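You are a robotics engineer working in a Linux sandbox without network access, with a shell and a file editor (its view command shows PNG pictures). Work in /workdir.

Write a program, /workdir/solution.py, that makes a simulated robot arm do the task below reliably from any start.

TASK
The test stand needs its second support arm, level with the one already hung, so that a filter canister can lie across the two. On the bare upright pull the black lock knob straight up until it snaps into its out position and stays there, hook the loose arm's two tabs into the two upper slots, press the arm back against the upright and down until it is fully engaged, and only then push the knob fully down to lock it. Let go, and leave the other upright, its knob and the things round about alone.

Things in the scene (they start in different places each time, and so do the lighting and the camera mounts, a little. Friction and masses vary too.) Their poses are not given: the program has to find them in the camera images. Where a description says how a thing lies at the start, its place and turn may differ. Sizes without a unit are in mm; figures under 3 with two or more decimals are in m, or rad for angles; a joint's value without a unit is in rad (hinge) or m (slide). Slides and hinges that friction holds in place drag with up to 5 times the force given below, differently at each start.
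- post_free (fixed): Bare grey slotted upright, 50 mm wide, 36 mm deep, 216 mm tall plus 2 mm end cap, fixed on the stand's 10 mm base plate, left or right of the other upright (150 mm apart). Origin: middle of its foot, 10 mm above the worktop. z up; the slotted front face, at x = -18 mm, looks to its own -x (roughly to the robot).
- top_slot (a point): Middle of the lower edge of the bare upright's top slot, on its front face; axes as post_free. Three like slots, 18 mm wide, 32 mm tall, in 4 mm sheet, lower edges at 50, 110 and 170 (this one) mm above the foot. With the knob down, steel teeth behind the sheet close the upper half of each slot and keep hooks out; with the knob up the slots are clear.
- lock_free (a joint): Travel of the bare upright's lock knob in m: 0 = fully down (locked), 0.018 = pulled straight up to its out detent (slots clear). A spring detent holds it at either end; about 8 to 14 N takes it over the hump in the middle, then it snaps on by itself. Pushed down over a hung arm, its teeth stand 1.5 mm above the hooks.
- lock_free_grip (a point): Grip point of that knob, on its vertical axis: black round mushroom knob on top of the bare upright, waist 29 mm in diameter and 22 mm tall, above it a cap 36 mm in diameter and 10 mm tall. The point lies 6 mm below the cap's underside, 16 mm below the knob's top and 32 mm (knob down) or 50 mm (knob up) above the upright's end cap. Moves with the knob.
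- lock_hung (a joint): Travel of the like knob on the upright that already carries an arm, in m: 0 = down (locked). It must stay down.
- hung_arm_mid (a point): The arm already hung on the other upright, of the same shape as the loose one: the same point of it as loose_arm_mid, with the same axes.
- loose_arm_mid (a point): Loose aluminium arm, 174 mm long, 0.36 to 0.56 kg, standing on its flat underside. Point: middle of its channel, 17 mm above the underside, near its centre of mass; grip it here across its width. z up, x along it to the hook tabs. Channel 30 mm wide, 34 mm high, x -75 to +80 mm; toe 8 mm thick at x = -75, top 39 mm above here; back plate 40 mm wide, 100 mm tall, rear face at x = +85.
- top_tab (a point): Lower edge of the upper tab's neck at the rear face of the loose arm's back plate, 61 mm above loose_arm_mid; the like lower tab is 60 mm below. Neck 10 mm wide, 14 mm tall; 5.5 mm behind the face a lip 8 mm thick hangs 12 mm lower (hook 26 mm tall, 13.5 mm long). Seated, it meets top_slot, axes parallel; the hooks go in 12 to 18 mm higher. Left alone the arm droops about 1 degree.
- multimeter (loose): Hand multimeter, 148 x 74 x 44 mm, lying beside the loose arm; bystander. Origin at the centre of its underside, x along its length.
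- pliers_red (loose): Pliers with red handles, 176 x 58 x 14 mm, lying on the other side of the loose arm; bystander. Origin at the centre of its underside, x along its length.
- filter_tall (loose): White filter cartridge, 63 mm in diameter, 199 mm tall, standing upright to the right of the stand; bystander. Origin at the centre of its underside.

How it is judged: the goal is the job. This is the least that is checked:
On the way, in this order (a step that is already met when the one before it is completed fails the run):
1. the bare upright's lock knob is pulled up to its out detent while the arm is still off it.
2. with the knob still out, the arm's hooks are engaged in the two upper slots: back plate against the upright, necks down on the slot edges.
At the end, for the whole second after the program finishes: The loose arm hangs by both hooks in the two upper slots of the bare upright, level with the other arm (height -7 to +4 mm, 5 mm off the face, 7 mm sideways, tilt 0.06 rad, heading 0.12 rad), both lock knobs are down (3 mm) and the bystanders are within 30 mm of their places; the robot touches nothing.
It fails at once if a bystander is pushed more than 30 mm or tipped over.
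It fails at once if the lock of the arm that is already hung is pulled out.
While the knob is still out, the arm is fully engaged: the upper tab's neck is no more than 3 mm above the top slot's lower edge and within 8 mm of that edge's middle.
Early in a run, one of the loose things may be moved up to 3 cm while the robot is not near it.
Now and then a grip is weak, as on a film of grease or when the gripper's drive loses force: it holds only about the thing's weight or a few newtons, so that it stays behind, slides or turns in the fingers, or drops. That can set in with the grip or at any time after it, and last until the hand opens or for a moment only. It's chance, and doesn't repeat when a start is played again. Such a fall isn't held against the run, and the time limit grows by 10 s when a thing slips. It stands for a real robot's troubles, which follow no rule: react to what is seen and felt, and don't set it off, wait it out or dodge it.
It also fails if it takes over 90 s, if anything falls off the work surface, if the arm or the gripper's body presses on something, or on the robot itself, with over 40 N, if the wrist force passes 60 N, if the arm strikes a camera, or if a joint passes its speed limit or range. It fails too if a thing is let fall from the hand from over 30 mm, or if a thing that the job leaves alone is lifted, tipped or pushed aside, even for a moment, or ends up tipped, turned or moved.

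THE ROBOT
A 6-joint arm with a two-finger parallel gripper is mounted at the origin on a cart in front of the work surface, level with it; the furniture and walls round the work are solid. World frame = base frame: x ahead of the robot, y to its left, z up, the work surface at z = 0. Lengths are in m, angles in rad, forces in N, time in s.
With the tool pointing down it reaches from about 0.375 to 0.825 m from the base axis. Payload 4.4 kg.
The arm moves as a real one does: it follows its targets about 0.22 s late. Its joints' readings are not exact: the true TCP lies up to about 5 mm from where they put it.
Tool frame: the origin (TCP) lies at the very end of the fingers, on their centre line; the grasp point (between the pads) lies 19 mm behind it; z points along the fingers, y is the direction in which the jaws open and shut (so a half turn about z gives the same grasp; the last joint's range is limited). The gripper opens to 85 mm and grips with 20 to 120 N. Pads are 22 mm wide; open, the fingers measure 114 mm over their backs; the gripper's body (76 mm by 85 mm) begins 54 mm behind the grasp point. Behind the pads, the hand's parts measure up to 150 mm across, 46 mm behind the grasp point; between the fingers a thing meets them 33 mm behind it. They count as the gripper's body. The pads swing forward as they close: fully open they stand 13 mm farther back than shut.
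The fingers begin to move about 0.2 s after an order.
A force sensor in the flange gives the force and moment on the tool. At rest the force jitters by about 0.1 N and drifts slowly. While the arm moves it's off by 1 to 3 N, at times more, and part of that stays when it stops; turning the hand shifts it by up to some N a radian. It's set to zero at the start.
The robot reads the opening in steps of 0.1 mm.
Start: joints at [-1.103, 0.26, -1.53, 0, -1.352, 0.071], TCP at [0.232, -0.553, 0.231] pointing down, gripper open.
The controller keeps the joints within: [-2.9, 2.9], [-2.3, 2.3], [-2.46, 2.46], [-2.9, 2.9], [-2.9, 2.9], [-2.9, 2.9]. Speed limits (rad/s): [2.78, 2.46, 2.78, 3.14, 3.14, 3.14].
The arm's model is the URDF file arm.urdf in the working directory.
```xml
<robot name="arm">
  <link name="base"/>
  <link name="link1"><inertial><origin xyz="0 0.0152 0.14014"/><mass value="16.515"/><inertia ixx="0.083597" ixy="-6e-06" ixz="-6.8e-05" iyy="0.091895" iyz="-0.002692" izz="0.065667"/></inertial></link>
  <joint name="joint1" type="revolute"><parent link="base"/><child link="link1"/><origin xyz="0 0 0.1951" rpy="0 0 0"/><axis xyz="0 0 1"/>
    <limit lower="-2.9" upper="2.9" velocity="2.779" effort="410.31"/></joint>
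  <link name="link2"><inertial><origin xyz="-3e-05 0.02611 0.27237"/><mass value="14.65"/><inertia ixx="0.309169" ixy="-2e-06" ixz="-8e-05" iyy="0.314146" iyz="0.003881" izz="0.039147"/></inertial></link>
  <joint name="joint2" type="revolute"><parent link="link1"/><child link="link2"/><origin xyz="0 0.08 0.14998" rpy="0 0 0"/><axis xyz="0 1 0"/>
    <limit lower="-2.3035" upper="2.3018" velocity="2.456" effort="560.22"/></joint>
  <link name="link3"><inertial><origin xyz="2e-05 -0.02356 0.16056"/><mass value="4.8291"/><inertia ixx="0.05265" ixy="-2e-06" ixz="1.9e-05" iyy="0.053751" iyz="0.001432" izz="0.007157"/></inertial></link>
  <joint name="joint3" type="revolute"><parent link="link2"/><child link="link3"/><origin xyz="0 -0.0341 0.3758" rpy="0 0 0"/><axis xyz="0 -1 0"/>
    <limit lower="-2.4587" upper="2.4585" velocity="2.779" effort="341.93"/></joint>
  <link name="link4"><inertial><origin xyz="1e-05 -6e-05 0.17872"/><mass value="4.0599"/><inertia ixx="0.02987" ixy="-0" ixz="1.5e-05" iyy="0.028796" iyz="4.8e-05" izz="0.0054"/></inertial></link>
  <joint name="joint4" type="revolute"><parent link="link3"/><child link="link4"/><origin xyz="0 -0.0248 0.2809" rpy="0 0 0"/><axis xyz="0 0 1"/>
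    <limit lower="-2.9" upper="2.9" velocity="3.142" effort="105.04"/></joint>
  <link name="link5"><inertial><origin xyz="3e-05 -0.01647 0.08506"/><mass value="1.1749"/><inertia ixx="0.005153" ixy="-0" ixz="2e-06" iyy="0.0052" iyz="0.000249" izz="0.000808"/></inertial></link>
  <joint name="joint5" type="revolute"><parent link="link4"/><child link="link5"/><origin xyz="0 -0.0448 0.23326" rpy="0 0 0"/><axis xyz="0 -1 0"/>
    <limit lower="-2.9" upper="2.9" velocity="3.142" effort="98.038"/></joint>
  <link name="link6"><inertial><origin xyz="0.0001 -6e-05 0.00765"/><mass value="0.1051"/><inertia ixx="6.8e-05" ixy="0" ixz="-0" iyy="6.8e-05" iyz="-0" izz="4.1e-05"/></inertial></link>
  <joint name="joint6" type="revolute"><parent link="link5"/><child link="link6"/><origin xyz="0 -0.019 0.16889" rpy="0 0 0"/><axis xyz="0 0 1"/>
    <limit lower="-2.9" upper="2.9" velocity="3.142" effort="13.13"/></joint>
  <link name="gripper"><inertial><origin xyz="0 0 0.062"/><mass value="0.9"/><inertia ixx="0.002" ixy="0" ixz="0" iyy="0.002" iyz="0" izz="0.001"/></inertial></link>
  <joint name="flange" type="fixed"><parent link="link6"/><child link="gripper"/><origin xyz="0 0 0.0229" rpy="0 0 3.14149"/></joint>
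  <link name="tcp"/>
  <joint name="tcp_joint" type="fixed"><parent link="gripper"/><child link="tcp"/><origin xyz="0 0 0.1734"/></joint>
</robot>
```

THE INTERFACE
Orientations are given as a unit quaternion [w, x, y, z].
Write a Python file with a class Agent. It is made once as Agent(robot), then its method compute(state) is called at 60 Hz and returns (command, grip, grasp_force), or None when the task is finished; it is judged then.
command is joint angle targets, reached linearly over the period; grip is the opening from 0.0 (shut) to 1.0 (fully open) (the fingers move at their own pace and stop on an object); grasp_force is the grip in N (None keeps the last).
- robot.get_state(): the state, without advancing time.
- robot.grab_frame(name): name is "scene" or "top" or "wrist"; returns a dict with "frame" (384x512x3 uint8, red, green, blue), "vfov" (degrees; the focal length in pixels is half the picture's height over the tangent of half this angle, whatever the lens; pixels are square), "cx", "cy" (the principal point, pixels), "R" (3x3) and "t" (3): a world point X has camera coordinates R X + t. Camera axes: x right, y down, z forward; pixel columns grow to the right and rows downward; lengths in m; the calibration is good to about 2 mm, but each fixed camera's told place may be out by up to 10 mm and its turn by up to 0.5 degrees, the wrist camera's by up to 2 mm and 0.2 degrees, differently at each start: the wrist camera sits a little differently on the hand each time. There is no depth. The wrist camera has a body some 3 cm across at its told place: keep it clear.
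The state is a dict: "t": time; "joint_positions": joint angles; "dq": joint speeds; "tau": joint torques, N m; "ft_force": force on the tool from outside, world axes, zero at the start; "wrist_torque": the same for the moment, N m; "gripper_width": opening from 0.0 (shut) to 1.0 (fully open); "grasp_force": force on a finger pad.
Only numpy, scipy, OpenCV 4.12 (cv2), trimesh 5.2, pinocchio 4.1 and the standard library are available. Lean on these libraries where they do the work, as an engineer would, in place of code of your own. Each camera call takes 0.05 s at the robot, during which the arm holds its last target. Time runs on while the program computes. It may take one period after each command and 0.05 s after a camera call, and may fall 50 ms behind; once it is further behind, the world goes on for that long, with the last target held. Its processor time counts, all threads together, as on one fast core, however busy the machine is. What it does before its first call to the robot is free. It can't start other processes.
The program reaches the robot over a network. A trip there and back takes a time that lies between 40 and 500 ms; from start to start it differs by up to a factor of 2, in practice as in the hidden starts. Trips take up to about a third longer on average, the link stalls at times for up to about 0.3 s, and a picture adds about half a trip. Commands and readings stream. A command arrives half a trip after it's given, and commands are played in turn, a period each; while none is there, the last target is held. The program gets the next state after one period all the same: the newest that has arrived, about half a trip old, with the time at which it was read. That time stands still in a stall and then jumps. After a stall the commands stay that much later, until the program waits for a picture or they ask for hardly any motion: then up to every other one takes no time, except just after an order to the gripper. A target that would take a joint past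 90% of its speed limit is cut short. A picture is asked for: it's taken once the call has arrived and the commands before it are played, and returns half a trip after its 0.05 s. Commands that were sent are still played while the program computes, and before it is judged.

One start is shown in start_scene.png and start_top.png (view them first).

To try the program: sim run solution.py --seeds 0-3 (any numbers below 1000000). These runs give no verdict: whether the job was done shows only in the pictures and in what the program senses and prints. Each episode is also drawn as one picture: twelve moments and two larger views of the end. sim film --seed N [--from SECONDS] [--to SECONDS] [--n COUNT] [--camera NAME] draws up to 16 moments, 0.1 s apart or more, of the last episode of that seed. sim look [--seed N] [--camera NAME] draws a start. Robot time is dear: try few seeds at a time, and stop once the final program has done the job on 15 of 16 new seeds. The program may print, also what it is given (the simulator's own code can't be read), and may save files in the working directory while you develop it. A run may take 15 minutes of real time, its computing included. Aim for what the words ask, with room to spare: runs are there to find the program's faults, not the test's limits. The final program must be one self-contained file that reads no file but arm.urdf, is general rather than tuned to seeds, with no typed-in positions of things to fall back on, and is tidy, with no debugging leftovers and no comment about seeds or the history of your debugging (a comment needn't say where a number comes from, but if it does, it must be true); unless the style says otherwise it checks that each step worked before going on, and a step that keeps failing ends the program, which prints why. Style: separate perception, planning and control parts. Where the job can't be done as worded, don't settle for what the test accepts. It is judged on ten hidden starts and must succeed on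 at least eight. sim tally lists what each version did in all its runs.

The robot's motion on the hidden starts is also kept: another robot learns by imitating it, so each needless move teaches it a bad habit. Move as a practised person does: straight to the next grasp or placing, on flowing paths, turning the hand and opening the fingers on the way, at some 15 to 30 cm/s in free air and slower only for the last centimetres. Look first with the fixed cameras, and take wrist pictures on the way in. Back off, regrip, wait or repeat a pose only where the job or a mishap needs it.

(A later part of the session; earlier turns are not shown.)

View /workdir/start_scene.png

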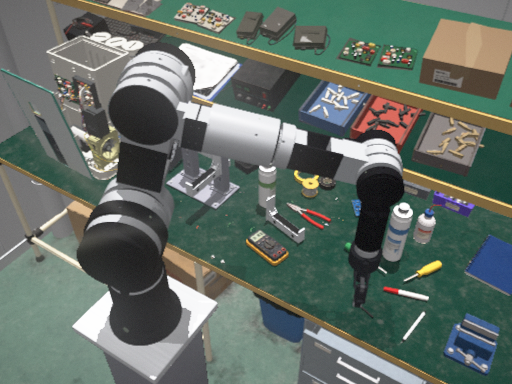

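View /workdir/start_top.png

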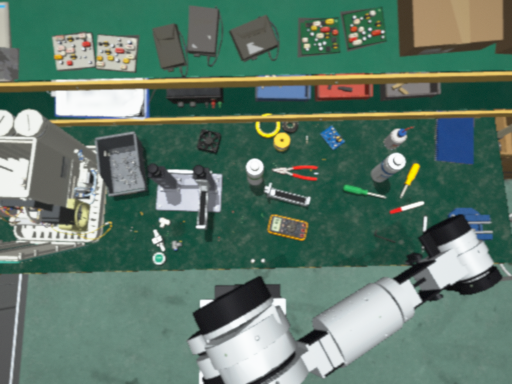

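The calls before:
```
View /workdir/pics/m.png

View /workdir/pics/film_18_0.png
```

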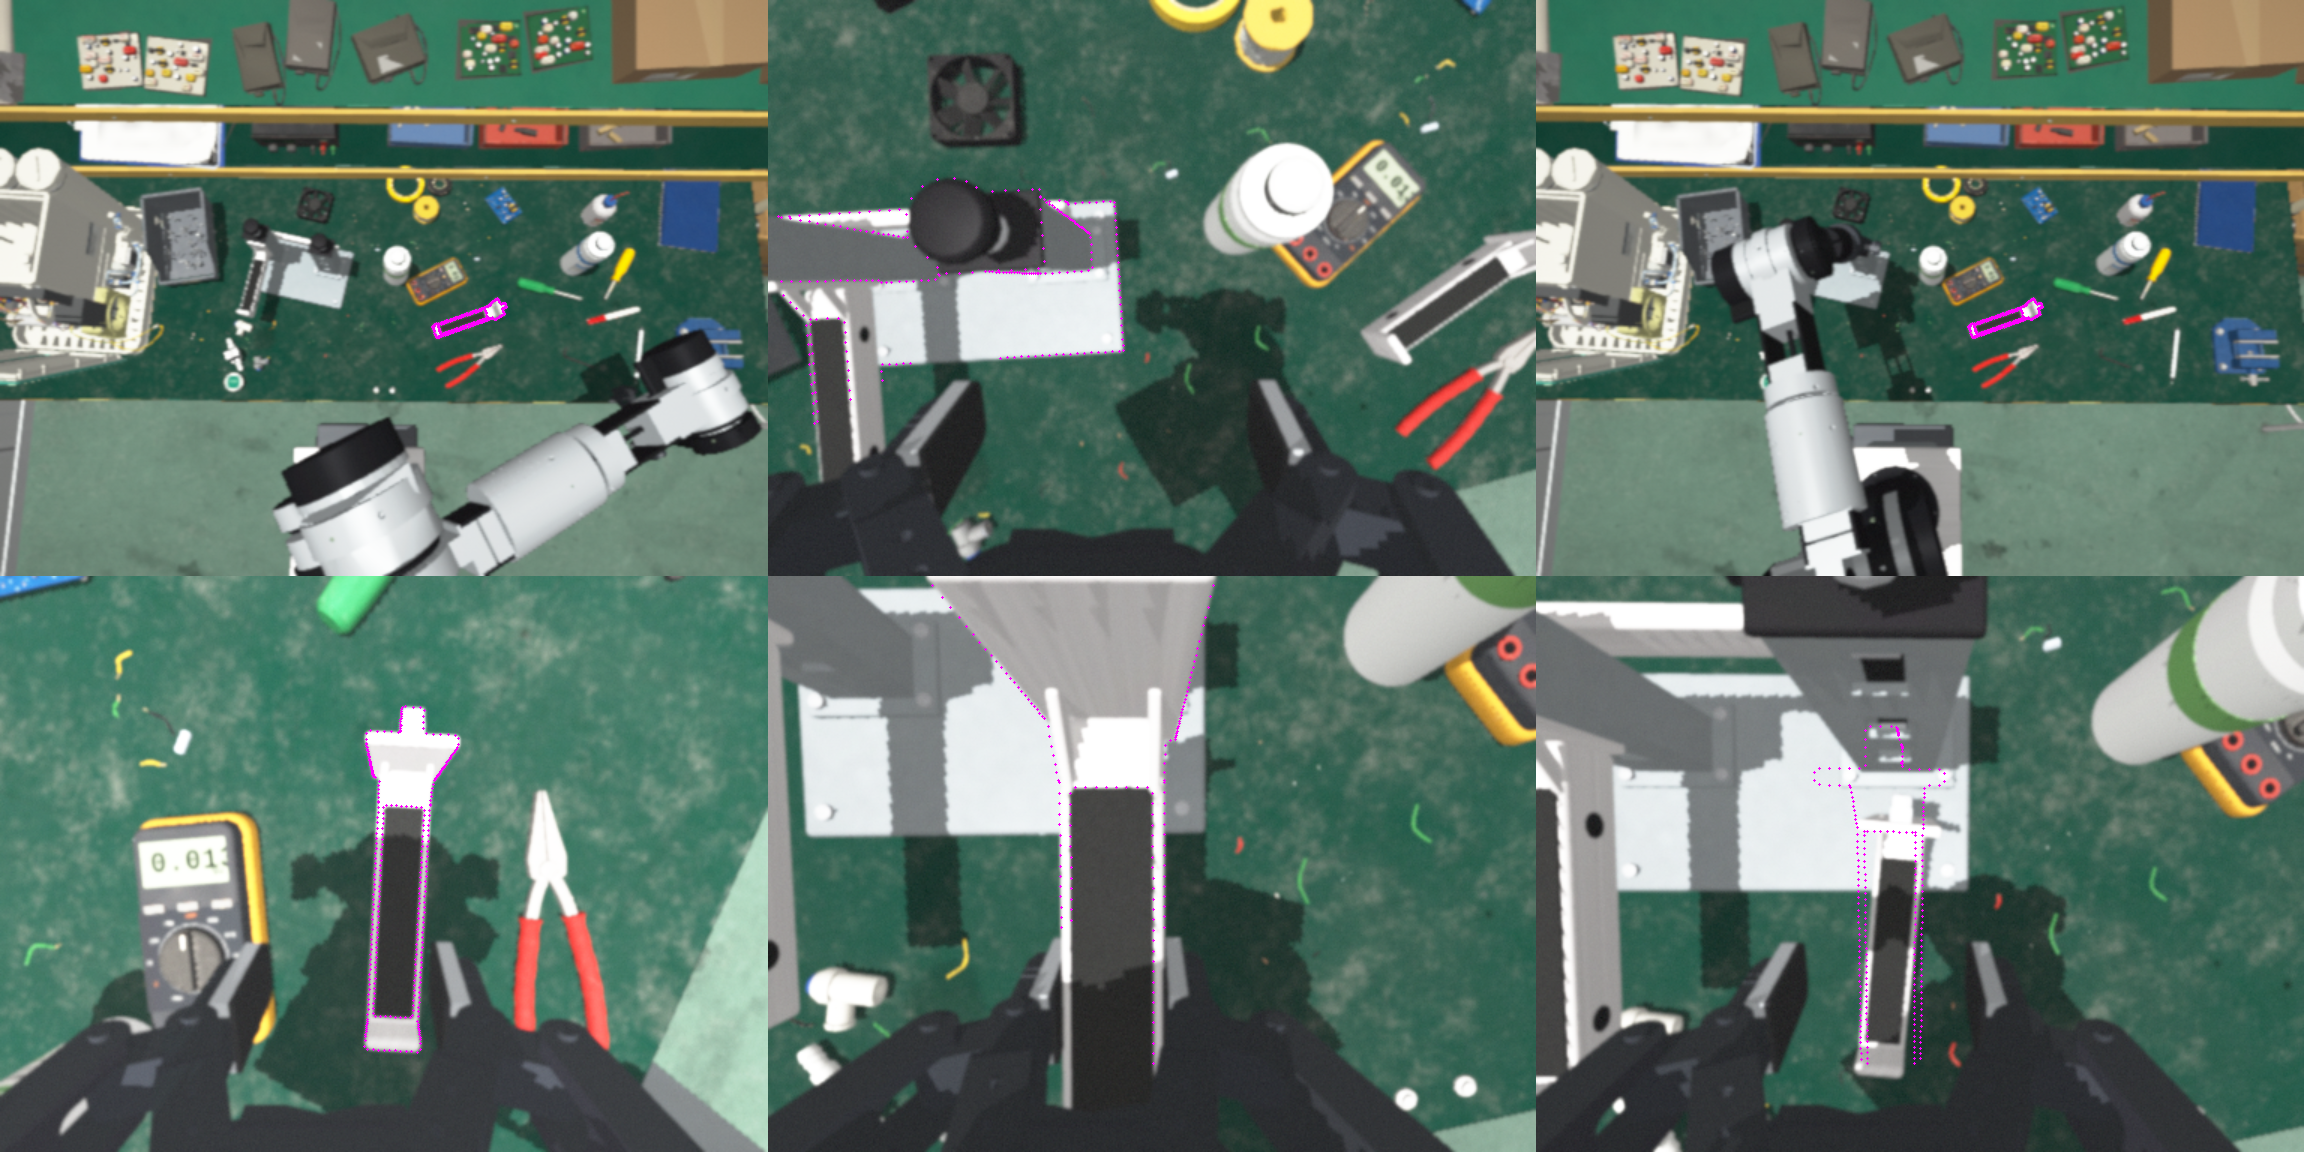

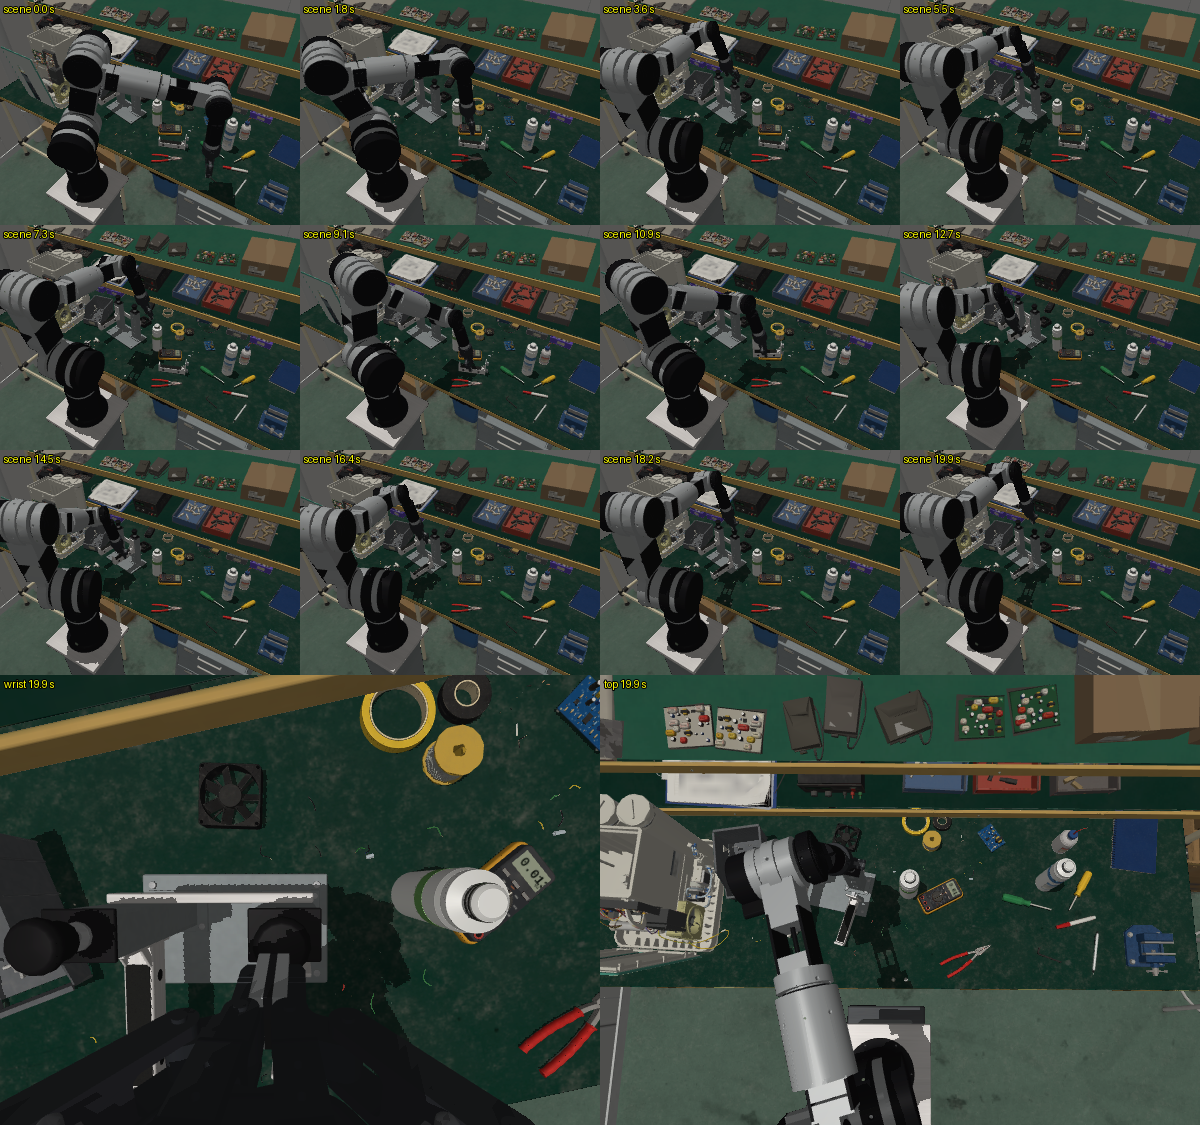

